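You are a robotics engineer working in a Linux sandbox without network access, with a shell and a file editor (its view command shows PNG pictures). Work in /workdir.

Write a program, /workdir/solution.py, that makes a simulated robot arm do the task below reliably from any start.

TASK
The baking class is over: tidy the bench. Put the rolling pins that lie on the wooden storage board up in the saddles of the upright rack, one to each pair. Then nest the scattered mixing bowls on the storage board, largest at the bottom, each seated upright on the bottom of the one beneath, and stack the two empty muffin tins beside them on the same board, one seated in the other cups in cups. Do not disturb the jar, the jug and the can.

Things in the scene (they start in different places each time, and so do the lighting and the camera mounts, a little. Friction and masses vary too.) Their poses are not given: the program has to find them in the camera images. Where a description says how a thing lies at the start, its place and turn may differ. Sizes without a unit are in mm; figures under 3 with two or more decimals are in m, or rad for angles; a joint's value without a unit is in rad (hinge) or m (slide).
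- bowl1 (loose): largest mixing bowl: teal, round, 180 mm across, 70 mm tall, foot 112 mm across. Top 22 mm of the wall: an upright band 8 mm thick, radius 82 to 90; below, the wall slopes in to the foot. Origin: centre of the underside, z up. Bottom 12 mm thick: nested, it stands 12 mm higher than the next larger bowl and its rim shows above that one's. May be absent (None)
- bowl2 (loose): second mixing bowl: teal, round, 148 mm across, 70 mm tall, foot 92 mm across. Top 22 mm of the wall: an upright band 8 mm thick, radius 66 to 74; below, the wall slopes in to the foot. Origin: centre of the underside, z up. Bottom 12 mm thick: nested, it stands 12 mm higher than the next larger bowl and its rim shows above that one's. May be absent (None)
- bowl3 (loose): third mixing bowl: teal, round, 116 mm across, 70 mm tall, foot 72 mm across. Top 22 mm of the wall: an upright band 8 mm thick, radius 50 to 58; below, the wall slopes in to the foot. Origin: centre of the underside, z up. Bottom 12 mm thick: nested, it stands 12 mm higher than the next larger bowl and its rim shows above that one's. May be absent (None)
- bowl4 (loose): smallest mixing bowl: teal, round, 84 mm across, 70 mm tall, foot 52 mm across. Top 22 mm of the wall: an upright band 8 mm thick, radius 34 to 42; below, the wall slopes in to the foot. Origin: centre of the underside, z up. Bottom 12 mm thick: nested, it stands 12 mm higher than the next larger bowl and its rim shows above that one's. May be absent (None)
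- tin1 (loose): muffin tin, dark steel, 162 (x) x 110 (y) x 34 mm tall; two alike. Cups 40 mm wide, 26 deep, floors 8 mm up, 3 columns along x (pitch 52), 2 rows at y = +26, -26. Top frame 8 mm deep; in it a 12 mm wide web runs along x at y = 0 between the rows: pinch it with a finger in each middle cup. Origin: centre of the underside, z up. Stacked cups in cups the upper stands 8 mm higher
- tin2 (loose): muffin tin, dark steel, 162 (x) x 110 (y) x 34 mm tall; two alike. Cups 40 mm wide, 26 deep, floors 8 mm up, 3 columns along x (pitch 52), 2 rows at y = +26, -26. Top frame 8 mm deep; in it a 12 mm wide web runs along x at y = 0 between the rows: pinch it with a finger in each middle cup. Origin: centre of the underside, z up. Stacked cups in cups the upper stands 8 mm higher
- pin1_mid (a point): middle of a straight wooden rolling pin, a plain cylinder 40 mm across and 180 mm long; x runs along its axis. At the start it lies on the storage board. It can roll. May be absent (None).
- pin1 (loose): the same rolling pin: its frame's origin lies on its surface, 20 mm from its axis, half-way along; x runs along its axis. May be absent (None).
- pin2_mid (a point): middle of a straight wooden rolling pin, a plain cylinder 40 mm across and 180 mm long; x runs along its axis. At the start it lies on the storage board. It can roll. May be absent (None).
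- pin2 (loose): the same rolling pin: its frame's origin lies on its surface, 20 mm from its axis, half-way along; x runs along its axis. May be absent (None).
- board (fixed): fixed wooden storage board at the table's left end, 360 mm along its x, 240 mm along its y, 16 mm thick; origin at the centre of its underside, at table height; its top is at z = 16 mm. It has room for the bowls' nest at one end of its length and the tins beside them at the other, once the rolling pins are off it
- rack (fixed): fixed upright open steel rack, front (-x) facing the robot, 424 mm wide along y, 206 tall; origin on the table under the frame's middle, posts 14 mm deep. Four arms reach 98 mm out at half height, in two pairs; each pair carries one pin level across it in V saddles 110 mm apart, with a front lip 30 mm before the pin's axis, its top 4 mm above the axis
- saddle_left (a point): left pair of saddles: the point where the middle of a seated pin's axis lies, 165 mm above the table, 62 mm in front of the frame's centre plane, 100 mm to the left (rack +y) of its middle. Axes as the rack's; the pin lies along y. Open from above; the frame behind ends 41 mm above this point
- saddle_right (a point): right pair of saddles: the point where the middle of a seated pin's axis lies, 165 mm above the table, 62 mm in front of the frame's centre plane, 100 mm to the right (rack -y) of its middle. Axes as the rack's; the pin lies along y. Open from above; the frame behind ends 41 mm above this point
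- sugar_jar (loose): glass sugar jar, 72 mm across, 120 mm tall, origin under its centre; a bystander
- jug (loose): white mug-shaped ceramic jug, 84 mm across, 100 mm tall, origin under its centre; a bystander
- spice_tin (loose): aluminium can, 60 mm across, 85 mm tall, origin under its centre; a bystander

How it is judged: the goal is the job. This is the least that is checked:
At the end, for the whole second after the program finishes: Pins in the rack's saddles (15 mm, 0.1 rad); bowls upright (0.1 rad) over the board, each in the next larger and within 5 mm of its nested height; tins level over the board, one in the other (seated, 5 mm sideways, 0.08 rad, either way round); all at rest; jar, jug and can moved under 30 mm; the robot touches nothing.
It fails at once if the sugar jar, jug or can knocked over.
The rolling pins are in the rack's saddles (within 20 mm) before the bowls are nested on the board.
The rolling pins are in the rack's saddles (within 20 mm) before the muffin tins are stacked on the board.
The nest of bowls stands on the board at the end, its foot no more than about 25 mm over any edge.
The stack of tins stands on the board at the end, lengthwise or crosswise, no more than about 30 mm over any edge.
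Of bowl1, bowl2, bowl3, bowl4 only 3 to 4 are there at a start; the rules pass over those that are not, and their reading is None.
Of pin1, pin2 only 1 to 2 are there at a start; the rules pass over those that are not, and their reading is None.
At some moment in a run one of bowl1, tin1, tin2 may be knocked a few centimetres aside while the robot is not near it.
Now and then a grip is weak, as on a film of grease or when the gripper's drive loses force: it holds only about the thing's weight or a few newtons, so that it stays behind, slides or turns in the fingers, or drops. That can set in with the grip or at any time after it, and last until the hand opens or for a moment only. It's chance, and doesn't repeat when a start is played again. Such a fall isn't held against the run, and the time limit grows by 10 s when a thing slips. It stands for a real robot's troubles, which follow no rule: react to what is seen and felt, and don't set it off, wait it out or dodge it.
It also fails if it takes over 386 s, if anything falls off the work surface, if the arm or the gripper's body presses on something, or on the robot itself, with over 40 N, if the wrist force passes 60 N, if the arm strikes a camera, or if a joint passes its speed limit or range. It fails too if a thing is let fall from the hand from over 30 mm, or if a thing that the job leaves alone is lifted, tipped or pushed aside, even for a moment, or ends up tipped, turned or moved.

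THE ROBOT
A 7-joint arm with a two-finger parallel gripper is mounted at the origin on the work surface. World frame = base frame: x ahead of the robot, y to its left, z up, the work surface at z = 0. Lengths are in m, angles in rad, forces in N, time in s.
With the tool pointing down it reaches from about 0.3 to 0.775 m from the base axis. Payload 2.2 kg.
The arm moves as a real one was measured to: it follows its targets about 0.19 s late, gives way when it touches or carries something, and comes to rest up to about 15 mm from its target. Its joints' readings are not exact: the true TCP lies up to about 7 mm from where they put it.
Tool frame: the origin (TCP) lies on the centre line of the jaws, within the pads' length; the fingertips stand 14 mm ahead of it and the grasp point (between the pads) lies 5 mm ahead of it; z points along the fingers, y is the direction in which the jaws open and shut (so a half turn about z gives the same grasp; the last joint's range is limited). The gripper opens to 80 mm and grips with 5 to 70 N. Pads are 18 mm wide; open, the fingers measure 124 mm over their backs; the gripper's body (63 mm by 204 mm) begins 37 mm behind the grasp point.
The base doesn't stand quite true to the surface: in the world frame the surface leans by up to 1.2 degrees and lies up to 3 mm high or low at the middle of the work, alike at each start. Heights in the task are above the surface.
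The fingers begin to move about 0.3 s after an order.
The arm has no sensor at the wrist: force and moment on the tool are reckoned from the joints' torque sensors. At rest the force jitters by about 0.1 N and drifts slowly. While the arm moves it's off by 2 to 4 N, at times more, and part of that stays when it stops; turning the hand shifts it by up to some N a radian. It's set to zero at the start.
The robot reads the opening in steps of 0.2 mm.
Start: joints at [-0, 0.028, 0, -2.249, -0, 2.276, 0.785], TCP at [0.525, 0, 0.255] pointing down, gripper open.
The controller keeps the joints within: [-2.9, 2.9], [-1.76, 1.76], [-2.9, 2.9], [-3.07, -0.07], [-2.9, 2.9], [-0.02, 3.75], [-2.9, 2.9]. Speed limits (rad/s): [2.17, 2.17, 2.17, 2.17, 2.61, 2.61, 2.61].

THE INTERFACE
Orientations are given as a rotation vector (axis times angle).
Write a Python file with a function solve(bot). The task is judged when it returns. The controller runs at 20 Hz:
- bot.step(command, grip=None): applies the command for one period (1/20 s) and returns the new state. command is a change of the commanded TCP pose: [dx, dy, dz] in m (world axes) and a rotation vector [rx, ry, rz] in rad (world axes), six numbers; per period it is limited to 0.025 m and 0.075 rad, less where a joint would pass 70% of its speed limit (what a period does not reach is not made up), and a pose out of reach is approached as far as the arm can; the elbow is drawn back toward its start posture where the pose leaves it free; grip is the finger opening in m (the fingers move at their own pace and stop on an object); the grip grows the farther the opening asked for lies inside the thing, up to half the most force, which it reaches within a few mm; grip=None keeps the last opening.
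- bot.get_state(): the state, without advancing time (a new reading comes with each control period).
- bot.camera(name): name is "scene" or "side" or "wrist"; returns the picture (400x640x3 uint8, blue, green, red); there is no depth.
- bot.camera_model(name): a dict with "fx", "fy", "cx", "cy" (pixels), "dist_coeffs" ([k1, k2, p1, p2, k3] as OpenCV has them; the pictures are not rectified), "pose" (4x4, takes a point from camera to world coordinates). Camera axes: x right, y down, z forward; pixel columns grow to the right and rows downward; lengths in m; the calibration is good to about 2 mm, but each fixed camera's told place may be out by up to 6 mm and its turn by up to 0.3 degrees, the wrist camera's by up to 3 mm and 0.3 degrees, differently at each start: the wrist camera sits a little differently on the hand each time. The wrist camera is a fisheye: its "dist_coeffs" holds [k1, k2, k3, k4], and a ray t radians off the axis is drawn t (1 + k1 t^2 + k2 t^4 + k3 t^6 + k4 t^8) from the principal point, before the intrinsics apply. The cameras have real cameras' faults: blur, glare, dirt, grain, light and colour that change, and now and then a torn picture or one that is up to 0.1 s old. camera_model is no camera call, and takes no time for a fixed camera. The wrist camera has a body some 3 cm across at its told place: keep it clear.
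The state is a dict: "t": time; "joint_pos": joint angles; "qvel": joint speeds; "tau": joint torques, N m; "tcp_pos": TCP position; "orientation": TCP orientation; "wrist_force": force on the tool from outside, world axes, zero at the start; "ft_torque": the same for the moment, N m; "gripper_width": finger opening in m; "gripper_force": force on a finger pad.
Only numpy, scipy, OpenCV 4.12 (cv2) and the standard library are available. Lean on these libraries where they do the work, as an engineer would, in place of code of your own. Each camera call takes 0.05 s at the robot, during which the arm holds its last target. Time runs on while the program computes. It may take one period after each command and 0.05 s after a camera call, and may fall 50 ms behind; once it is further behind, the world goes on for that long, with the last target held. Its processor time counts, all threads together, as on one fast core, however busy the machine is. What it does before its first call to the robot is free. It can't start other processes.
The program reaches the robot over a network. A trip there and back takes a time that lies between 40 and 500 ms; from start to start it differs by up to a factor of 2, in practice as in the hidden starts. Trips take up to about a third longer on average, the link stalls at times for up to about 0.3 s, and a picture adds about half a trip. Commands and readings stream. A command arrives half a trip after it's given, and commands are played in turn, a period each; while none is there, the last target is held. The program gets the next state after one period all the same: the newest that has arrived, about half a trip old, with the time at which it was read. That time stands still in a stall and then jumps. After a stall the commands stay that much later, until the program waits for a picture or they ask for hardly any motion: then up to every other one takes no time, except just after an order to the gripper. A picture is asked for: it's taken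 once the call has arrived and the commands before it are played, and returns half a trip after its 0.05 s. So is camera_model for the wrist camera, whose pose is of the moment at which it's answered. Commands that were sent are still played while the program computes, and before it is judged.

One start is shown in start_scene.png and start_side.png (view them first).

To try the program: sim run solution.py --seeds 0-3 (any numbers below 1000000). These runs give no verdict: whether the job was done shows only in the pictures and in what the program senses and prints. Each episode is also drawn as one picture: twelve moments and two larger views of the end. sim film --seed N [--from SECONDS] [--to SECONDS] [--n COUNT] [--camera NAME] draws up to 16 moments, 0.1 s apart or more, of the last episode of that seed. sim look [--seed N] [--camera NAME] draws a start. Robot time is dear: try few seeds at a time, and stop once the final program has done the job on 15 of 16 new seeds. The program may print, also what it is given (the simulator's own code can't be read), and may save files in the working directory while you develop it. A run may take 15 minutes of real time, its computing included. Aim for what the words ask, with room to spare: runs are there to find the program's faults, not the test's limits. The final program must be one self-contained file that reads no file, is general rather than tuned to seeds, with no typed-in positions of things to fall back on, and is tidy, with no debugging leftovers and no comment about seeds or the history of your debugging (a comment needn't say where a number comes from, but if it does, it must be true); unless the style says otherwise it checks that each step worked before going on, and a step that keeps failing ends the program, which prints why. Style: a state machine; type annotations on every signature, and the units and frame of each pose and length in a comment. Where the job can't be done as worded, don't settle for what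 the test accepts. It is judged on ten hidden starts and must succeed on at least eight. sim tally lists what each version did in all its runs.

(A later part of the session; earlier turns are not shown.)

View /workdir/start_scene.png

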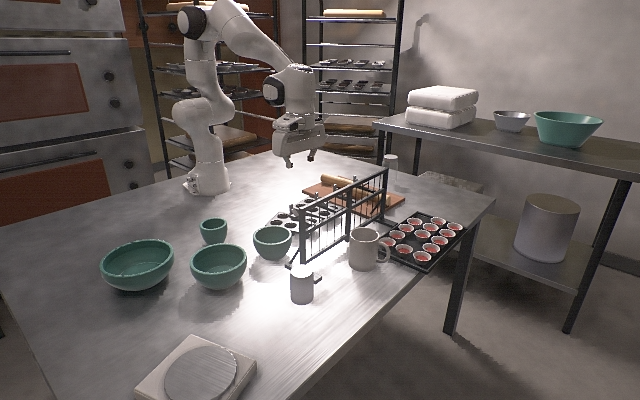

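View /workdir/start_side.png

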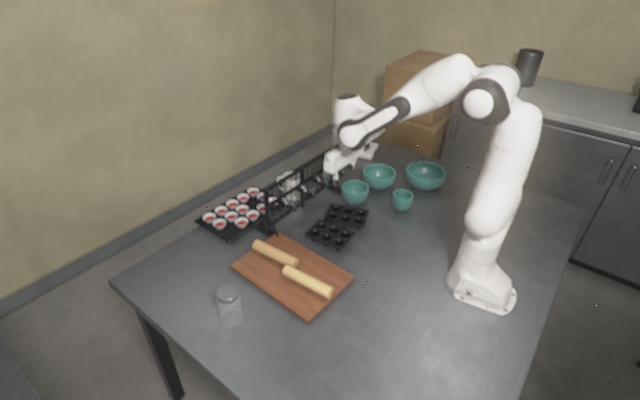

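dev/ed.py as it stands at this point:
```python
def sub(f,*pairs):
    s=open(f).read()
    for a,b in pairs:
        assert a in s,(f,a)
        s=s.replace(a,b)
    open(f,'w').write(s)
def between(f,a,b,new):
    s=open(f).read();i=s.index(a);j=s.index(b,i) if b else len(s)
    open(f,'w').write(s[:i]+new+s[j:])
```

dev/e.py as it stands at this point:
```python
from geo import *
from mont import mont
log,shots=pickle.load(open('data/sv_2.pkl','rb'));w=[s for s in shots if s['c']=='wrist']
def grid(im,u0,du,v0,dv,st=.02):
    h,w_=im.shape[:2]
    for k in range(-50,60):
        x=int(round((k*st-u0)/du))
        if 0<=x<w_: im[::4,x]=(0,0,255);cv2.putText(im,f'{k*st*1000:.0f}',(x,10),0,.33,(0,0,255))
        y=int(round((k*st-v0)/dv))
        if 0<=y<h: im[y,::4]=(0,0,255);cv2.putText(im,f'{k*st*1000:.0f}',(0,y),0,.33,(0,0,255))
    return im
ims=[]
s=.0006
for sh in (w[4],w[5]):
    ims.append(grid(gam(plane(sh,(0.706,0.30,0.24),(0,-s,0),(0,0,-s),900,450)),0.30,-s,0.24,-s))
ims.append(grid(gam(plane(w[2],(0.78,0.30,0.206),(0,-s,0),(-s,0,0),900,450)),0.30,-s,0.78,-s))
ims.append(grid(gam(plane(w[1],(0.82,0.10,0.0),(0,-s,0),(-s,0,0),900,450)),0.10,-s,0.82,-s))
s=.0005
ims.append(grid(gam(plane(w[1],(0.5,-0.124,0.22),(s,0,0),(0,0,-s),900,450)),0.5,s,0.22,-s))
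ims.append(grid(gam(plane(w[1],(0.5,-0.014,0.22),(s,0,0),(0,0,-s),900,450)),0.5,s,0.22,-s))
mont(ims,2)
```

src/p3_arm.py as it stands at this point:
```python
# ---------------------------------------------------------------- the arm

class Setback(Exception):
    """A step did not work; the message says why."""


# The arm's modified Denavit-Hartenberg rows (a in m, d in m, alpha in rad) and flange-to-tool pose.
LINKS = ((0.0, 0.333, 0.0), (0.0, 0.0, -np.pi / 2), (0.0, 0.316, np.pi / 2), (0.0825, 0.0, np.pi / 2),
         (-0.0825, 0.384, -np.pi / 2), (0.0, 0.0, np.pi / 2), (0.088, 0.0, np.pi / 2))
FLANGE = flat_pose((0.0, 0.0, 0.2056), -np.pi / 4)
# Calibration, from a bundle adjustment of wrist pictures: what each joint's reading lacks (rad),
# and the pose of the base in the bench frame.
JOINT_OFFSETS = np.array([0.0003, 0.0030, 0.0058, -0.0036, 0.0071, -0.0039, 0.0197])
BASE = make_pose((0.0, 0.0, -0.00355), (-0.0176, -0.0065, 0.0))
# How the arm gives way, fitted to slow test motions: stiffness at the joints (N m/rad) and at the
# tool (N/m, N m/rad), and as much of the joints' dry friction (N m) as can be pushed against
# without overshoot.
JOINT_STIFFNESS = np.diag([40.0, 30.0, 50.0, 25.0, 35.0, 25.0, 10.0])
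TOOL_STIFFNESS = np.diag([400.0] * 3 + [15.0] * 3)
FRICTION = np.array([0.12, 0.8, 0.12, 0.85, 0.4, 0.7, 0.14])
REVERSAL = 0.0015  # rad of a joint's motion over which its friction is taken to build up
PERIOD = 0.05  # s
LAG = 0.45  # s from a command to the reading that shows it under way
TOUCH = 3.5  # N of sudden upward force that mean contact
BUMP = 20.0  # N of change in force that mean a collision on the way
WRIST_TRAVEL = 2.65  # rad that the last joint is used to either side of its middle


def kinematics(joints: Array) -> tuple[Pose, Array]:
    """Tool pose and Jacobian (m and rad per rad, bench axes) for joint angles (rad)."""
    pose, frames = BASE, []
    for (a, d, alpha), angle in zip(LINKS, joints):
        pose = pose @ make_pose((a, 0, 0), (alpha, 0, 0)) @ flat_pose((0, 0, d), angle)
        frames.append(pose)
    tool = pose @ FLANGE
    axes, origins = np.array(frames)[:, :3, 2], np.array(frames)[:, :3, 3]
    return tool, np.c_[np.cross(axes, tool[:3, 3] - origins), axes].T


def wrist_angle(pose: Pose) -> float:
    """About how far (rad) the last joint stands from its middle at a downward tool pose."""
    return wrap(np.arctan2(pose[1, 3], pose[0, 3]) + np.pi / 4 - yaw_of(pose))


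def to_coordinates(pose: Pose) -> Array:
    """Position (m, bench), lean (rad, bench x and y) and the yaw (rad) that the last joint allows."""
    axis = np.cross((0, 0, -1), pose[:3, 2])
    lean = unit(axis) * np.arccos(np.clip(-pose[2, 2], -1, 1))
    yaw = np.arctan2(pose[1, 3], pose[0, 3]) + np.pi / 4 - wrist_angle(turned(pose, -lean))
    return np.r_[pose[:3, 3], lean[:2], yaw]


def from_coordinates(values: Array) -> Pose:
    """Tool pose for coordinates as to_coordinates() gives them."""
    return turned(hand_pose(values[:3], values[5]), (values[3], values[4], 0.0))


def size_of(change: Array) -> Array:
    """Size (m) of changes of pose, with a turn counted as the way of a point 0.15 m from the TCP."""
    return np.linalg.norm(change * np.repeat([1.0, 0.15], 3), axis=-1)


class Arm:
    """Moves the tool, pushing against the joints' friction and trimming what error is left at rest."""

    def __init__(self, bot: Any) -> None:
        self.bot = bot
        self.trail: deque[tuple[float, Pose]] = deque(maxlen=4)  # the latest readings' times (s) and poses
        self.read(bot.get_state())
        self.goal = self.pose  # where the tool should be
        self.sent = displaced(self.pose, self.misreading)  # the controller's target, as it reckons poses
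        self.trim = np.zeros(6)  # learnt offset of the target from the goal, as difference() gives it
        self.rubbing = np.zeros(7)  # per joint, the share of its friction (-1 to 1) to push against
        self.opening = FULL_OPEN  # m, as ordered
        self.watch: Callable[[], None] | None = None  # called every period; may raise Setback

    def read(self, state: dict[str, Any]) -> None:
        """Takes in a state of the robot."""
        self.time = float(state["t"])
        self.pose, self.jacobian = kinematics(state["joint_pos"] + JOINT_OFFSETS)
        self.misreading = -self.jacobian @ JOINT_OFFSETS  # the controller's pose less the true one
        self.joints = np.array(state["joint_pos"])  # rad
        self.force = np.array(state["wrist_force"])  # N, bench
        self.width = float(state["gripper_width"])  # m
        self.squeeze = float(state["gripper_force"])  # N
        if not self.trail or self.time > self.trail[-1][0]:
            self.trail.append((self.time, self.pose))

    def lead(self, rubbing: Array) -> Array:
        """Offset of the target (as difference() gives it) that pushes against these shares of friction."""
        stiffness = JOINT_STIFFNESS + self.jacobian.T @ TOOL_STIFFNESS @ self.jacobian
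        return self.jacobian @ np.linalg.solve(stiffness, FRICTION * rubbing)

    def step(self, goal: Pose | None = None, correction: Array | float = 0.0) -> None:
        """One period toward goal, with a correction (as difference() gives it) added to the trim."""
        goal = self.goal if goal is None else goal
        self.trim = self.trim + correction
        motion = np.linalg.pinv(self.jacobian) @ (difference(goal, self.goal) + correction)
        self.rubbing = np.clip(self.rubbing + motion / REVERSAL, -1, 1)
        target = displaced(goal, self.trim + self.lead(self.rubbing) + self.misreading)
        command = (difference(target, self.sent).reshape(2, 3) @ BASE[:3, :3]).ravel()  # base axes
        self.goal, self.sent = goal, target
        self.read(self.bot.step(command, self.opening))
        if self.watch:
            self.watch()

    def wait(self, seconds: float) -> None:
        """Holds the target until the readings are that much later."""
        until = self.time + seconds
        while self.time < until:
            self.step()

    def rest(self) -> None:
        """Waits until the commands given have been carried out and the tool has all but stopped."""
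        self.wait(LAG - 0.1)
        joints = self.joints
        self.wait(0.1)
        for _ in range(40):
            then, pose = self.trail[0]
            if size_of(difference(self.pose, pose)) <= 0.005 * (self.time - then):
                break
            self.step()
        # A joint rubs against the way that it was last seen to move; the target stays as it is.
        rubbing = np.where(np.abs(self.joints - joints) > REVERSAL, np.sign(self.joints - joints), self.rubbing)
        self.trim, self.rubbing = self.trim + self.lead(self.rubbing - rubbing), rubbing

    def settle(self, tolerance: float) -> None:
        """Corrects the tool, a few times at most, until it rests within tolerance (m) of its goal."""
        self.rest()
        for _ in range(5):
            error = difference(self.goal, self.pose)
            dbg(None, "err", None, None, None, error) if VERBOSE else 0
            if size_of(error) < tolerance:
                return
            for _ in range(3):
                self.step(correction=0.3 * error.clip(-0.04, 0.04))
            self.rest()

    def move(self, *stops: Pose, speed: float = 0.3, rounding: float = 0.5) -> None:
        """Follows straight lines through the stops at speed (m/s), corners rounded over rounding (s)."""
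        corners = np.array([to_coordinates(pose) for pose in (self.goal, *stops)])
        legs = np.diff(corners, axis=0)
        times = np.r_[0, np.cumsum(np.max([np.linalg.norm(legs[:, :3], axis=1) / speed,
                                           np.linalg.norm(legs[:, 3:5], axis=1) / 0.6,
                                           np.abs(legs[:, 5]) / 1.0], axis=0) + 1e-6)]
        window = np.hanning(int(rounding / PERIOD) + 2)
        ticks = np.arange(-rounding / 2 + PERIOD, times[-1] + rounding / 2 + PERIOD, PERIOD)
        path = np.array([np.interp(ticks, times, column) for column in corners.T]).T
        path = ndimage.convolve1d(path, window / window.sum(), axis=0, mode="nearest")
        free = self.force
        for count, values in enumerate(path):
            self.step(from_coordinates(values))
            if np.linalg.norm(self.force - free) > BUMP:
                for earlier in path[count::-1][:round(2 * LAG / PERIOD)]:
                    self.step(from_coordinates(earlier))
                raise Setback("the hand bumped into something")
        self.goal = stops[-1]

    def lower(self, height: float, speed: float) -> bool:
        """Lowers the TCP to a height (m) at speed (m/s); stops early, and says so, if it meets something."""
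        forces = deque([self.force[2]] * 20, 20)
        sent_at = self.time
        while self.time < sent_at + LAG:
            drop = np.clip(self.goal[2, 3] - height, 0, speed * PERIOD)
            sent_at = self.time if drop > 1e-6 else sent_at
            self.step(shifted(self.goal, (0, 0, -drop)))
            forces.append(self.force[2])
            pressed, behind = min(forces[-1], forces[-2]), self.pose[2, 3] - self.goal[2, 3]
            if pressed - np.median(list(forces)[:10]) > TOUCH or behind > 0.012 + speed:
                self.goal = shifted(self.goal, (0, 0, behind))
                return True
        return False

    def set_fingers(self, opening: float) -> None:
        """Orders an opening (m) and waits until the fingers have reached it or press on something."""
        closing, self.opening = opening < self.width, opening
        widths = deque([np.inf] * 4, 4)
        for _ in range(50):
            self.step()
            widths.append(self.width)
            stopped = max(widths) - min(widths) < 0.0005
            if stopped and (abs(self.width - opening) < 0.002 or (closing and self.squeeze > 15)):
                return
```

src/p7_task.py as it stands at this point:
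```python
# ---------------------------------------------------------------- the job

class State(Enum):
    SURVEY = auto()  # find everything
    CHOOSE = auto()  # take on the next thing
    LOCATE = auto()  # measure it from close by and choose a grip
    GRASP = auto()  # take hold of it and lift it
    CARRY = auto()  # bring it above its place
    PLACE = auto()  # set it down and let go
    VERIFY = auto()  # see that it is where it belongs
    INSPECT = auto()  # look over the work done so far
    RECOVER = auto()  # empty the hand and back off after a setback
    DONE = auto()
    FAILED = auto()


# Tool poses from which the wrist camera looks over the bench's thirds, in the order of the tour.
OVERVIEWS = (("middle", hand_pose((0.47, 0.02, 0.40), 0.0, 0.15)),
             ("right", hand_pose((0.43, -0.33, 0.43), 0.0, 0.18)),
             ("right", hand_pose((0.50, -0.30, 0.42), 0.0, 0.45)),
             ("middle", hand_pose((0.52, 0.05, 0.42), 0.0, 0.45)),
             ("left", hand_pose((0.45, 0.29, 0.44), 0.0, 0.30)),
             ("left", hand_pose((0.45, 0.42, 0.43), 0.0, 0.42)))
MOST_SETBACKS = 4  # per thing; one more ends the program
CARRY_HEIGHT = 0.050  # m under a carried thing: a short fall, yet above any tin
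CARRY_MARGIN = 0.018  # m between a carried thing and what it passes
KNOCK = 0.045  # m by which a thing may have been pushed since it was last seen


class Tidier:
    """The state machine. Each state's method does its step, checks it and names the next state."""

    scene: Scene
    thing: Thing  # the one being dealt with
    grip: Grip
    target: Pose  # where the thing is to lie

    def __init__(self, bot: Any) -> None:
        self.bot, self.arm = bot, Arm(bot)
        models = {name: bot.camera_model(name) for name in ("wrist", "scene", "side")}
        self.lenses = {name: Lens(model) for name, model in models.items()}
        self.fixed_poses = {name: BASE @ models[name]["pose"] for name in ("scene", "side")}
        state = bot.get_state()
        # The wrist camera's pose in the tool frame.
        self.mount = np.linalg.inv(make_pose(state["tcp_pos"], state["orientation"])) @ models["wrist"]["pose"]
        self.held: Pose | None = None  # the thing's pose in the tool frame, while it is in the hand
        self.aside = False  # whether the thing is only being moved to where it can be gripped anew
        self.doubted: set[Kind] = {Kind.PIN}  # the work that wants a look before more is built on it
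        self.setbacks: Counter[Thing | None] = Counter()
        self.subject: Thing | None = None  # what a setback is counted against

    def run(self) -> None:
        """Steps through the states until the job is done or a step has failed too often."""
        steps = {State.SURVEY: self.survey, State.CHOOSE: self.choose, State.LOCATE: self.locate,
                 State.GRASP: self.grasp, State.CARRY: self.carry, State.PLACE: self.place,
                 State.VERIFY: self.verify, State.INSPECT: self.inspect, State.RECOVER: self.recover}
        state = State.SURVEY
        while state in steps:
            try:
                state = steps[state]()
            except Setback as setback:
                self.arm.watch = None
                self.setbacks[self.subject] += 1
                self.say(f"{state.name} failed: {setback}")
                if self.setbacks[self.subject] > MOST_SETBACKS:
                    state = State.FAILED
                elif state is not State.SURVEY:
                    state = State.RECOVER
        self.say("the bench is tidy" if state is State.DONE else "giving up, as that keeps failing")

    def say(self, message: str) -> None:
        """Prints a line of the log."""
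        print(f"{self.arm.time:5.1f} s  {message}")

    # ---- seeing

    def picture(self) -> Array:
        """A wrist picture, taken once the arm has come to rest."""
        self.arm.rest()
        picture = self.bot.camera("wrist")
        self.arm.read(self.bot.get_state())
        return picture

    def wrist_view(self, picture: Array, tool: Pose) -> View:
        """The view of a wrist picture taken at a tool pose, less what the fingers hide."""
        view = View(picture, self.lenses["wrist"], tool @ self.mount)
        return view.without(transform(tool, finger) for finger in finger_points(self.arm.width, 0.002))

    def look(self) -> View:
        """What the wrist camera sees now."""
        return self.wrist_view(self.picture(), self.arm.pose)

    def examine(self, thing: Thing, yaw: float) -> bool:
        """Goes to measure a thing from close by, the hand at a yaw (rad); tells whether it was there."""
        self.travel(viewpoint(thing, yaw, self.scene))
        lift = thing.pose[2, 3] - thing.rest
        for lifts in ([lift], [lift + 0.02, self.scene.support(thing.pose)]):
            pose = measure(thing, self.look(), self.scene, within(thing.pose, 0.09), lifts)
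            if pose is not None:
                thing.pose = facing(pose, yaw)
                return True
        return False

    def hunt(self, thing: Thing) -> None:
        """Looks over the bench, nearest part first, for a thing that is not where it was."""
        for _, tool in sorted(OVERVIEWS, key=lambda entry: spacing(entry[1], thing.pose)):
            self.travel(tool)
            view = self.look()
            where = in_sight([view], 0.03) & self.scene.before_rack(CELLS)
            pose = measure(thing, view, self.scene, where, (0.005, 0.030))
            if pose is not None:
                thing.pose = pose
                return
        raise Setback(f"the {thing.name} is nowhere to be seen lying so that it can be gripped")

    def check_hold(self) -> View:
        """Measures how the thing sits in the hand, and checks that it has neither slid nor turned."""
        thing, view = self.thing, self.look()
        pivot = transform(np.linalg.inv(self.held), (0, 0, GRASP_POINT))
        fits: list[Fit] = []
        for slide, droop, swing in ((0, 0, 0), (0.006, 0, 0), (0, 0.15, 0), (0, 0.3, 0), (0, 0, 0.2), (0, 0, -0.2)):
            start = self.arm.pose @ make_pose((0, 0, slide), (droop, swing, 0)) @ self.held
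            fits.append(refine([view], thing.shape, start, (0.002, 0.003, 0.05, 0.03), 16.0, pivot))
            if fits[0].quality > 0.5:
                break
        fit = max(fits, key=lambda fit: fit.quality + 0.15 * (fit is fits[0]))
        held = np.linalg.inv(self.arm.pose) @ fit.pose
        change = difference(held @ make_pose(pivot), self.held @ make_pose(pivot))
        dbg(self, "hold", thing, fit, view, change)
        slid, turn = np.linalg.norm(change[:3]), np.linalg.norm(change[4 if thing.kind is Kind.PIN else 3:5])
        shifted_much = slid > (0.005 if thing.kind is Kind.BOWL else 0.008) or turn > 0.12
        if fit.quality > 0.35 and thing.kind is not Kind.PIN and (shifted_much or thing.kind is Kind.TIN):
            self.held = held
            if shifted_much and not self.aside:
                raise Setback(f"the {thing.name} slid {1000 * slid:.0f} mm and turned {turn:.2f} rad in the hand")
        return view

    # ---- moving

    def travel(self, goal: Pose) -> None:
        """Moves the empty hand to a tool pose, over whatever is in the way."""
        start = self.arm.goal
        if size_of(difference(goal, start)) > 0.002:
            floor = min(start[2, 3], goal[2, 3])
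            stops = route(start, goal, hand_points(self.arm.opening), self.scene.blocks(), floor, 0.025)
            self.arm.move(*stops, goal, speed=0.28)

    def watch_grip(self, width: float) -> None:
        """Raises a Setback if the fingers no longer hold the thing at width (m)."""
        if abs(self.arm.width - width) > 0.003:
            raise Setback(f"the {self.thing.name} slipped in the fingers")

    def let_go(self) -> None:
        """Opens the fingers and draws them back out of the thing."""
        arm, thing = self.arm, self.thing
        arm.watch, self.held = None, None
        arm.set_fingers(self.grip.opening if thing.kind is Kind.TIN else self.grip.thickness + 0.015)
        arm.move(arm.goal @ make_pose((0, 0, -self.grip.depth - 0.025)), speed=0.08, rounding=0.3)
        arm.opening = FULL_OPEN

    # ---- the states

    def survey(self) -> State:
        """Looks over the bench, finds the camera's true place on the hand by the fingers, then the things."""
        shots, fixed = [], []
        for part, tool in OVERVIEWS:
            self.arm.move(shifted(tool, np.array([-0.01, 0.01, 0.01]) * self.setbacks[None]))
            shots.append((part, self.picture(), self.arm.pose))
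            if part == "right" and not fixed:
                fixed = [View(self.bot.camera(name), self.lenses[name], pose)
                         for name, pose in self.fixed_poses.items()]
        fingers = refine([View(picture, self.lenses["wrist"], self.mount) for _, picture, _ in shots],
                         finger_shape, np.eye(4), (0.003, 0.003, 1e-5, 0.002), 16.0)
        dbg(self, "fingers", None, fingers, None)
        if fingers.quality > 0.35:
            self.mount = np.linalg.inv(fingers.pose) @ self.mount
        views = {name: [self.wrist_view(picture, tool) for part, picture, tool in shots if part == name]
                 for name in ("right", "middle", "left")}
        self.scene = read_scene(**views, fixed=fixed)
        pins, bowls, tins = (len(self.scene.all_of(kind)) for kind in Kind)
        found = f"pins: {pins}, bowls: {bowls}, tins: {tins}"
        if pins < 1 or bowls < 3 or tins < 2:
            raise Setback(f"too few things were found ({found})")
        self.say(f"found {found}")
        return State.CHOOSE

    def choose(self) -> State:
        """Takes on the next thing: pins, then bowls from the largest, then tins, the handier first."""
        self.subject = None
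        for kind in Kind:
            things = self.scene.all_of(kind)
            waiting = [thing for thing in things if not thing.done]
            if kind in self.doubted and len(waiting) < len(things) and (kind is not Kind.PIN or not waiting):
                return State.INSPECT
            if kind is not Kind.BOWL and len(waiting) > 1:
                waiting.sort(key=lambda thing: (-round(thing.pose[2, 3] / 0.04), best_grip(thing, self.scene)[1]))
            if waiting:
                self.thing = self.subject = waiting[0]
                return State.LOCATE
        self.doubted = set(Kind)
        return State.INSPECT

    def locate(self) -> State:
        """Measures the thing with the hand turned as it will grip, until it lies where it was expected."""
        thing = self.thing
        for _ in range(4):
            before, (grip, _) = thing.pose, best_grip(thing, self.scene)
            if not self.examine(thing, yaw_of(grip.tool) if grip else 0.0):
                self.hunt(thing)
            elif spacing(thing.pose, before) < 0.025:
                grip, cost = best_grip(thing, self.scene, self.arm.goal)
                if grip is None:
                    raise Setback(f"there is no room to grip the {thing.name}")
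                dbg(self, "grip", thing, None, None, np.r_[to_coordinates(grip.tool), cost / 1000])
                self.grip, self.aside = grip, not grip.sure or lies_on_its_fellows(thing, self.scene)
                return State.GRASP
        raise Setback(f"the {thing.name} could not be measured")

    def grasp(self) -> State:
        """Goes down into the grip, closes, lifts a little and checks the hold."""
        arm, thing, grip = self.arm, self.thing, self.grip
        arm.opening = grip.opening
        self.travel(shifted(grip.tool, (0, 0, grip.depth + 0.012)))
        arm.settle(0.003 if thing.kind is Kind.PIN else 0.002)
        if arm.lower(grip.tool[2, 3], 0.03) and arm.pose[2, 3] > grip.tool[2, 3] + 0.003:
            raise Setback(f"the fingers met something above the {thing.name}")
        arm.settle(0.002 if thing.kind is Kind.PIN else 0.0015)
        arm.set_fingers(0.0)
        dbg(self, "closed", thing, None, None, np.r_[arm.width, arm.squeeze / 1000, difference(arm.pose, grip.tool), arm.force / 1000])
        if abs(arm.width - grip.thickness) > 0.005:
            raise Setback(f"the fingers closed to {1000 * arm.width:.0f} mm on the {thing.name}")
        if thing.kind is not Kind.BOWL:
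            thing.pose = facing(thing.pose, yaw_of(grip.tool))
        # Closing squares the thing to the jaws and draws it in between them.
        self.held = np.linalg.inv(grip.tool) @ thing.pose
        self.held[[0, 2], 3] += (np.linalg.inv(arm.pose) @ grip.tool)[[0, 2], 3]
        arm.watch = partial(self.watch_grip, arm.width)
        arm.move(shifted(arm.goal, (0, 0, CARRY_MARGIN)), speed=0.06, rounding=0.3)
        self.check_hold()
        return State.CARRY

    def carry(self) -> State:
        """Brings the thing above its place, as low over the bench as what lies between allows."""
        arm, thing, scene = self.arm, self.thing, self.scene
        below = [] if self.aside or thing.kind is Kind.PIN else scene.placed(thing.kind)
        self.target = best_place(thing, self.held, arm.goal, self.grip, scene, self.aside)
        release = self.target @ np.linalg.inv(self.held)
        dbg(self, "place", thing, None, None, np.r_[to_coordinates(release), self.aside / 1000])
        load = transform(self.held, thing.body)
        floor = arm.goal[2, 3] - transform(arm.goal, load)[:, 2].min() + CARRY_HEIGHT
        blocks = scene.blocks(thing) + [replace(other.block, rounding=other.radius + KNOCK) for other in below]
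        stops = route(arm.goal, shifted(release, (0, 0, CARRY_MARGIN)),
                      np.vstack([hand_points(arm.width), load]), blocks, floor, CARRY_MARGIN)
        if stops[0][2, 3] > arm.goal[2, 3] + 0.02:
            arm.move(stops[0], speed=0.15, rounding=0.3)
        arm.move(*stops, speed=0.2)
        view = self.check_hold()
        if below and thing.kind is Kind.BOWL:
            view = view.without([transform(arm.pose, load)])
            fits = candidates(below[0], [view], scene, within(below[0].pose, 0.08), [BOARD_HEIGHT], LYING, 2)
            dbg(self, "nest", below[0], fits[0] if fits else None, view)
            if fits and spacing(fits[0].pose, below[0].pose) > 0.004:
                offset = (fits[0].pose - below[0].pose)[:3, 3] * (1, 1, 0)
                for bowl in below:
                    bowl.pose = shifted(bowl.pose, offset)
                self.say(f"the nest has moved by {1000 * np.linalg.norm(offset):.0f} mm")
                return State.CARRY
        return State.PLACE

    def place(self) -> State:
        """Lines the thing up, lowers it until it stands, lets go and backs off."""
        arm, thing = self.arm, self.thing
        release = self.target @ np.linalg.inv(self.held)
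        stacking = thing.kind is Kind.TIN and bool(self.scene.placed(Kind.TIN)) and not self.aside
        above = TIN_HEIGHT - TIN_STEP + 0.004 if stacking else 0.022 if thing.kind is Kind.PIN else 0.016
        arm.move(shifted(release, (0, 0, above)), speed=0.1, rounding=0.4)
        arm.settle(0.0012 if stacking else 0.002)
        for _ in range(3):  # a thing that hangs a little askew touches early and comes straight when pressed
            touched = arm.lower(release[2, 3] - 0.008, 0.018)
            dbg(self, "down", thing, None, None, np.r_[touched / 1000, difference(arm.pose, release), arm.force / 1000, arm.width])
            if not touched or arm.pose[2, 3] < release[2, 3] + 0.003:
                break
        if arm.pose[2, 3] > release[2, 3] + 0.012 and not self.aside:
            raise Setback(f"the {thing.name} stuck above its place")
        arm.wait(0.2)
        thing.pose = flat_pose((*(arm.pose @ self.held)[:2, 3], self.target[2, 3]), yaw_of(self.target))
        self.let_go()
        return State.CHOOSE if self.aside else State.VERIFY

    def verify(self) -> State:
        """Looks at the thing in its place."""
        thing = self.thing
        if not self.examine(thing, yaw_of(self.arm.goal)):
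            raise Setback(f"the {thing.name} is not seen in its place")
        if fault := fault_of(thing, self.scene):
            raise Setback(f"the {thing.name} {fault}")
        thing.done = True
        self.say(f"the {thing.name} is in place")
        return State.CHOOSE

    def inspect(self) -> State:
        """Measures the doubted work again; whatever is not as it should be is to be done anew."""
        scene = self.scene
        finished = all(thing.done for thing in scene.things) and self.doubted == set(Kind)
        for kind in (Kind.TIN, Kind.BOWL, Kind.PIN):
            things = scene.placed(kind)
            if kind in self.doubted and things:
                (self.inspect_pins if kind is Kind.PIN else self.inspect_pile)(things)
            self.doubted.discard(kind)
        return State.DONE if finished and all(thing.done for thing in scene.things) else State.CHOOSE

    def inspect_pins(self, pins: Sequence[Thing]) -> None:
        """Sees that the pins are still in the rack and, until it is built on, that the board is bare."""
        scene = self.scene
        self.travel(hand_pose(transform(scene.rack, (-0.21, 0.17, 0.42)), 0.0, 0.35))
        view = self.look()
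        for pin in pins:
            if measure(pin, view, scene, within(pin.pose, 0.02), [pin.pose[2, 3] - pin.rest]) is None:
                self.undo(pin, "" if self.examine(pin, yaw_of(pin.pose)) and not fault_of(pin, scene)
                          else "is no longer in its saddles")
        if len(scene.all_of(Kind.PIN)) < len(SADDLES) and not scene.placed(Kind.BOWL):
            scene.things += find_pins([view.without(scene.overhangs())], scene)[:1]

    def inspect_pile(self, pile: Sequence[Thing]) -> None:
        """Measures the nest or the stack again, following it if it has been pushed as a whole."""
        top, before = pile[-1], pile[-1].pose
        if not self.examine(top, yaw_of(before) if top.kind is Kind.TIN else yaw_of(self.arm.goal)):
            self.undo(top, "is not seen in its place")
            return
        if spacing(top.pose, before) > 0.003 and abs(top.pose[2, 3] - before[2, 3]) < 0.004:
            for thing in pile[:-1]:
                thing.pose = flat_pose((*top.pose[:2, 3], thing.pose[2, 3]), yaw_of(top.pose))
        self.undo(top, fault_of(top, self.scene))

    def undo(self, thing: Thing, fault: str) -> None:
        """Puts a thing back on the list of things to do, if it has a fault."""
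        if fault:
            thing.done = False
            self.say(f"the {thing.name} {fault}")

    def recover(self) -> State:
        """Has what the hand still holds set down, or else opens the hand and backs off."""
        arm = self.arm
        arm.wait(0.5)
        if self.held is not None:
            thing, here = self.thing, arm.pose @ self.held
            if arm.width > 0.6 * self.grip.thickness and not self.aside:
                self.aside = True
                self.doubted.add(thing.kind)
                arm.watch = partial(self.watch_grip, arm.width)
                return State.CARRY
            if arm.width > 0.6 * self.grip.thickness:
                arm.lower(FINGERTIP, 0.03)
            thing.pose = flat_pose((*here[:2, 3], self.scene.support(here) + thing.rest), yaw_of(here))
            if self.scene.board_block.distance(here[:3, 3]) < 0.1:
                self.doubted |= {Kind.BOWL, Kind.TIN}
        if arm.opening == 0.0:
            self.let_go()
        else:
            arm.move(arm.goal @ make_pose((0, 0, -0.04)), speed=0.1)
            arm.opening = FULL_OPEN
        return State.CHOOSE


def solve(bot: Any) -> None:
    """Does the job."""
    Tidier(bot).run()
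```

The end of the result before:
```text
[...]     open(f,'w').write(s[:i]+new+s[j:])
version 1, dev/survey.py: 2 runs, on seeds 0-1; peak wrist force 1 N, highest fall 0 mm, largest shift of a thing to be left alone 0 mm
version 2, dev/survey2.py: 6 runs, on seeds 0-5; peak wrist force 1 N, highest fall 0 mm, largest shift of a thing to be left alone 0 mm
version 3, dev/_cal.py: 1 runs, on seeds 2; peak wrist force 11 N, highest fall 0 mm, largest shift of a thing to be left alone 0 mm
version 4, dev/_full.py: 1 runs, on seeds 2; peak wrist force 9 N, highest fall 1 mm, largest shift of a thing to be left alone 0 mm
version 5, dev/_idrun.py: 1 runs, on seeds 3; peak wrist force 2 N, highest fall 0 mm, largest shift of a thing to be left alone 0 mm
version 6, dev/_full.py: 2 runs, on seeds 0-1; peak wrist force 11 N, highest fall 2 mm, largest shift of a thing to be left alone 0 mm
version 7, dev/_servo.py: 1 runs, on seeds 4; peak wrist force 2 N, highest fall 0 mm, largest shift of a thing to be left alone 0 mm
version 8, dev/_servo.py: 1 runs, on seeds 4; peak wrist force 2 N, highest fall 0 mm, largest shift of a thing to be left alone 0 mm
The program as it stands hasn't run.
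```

```bash
cd /workdir && cat > /tmp/e.py <<'E'
import sys; sys.path.insert(0,'dev')
from ed import *
sub('src/p3_arm.py',
 ("FRICTION = np.array([0.12, 0.8, 0.12, 0.85, 0.4, 0.7, 0.14])","FRICTION = np.array([0.09, 0.6, 0.09, 0.62, 0.3, 0.52, 0.1])"),
 ("REVERSAL = 0.0015","REVERSAL = 0.002"))
sub('src/p7_task.py',
 ("""        if abs(arm.width - grip.thickness) > 0.005:
""","""        if not -0.005 < arm.width - grip.thickness < (0.005 if grip.sure else 0.010):
"""),
 ("""        view = self.check_hold()
        if below and thing.kind is Kind.BOWL:
            view = view.without([transform(arm.pose, load)])
            fits = candidates(below[0], [view], scene, within(below[0].pose, 0.08), [BOARD_HEIGHT], LYING, 2)
            dbg(self, "nest", below[0], fits[0] if fits else None, view)
            if fits and spacing(fits[0].pose, below[0].pose) > 0.004:
                offset = (fits[0].pose - below[0].pose)[:3, 3] * (1, 1, 0)
                for bowl in below:
                    bowl.pose = shifted(bowl.pose, offset)
                self.say(f"the nest has moved by {1000 * np.linalg.norm(offset):.0f} mm")
                return State.CARRY
        return State.PLACE
""","""        view = self.check_hold()
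        if below and thing.kind is Kind.BOWL and self.follow_nest(view.without([transform(arm.pose, load)])):
            return State.CARRY
        return State.PLACE
"""),
 ("""    def check_hold(self) -> View:""","""    def follow_nest(self, view: View) -> bool:
        \"\"\"Measures the lowest bowl of the nest; tells whether the nest has moved, and notes where to.\"\"\"
        nest = self.scene.placed(Kind.BOWL)
        fits = candidates(nest[0], [view], self.scene, within(nest[0].pose, 0.08), [BOARD_HEIGHT], LYING, 2)
        dbg(self, "nest", nest[0], fits[0] if fits else None, view)
        moved = spacing(fits[0].pose, nest[0].pose) if fits else 0.0
        if moved > 0.004:
            self.say(f"the nest has moved by {1000 * moved:.0f} mm")
            for bowl in nest:
                bowl.pose = flat_pose((*fits[0].pose[:2, 3], bowl.pose[2, 3]))
        return moved > 0.004

    def check_hold(self) -> View:"""),
 ("""        fit = max(fits, key=lambda fit: fit.quality + 0.15 * (fit is fits[0]))
""","""        fit = max(fits, key=lambda fit: fit.quality + 0.2 * (fit is fits[0]))
"""),
 ("""        shifted_much = slid > (0.005 if thing.kind is Kind.BOWL else 0.008) or turn > 0.12
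        if fit.quality > 0.35 and thing.kind is not Kind.PIN and (shifted_much or thing.kind is Kind.TIN):
""","""        shifted_much = slid > 0.008 or turn > 0.15
        if fit.merit > 0.35 and thing.kind is not Kind.PIN and (shifted_much or thing.kind is Kind.TIN):
"""),
 ("arm.lower(release[2, 3] - 0.008, 0.018)","arm.lower(release[2, 3] - 0.004, 0.018)"),
 ("""        arm.wait(0.2)
        thing.pose = flat_pose(""","""        # Fingers that still press on the bowl beneath would drag the nest along as they open.
        arm.move(shifted(arm.goal, (0, 0, max(0.0, release[2, 3] + 0.001 - arm.goal[2, 3]))), rounding=0.2)
        thing.pose = flat_pose("""),
 ("""        if fault := fault_of(thing, self.scene):
            raise Setback(f"the {thing.name} {fault}")
        thing.done = True
""","""        if thing.kind is Kind.BOWL and self.scene.placed(Kind.BOWL):
            self.follow_nest(self.view)
        if fault := fault_of(thing, self.scene):
            raise Setback(f"the {thing.name} {fault}")
        thing.done = True
"""),
 ("""        return self.wrist_view(self.picture(), self.arm.pose)
""","""        self.view = self.wrist_view(self.picture(), self.arm.pose)
        return self.view
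"""),
 ("""    target: Pose  # where the thing is to lie
""","""    target: Pose  # where the thing is to lie
    view: View  # the wrist camera's latest
"""))
E
python3 /tmp/e.py; for s in 6 7 8 9 10 11 12 13 14 15 16 17; do sim look --seed $s --camera scene; done; ls pics | tail -20
```

```text
picture: /workdir/pics/look_8.png
picture: /workdir/pics/look_9.png
picture: /workdir/pics/look_10.png
picture: /workdir/pics/look_11.png
picture: /workdir/pics/look_12.png
picture: /workdir/pics/look_13.png
picture: /workdir/pics/look_14.png
picture: /workdir/pics/look_15.png
picture: /workdir/pics/look_16.png
picture: /workdir/pics/look_17.png
picture: /workdir/pics/look_18.png
picture: /workdir/pics/look_19.png
film_9_2.png
look_1.png
look_10.png
look_11.png
look_12.png
look_13.png
look_14.png
look_15.png
look_16.png
look_17.png
look_18.png
look_19.png
look_2.png
look_3.png
look_4.png
look_5.png
look_6.png
look_7.png
look_8.png
look_9.png
```

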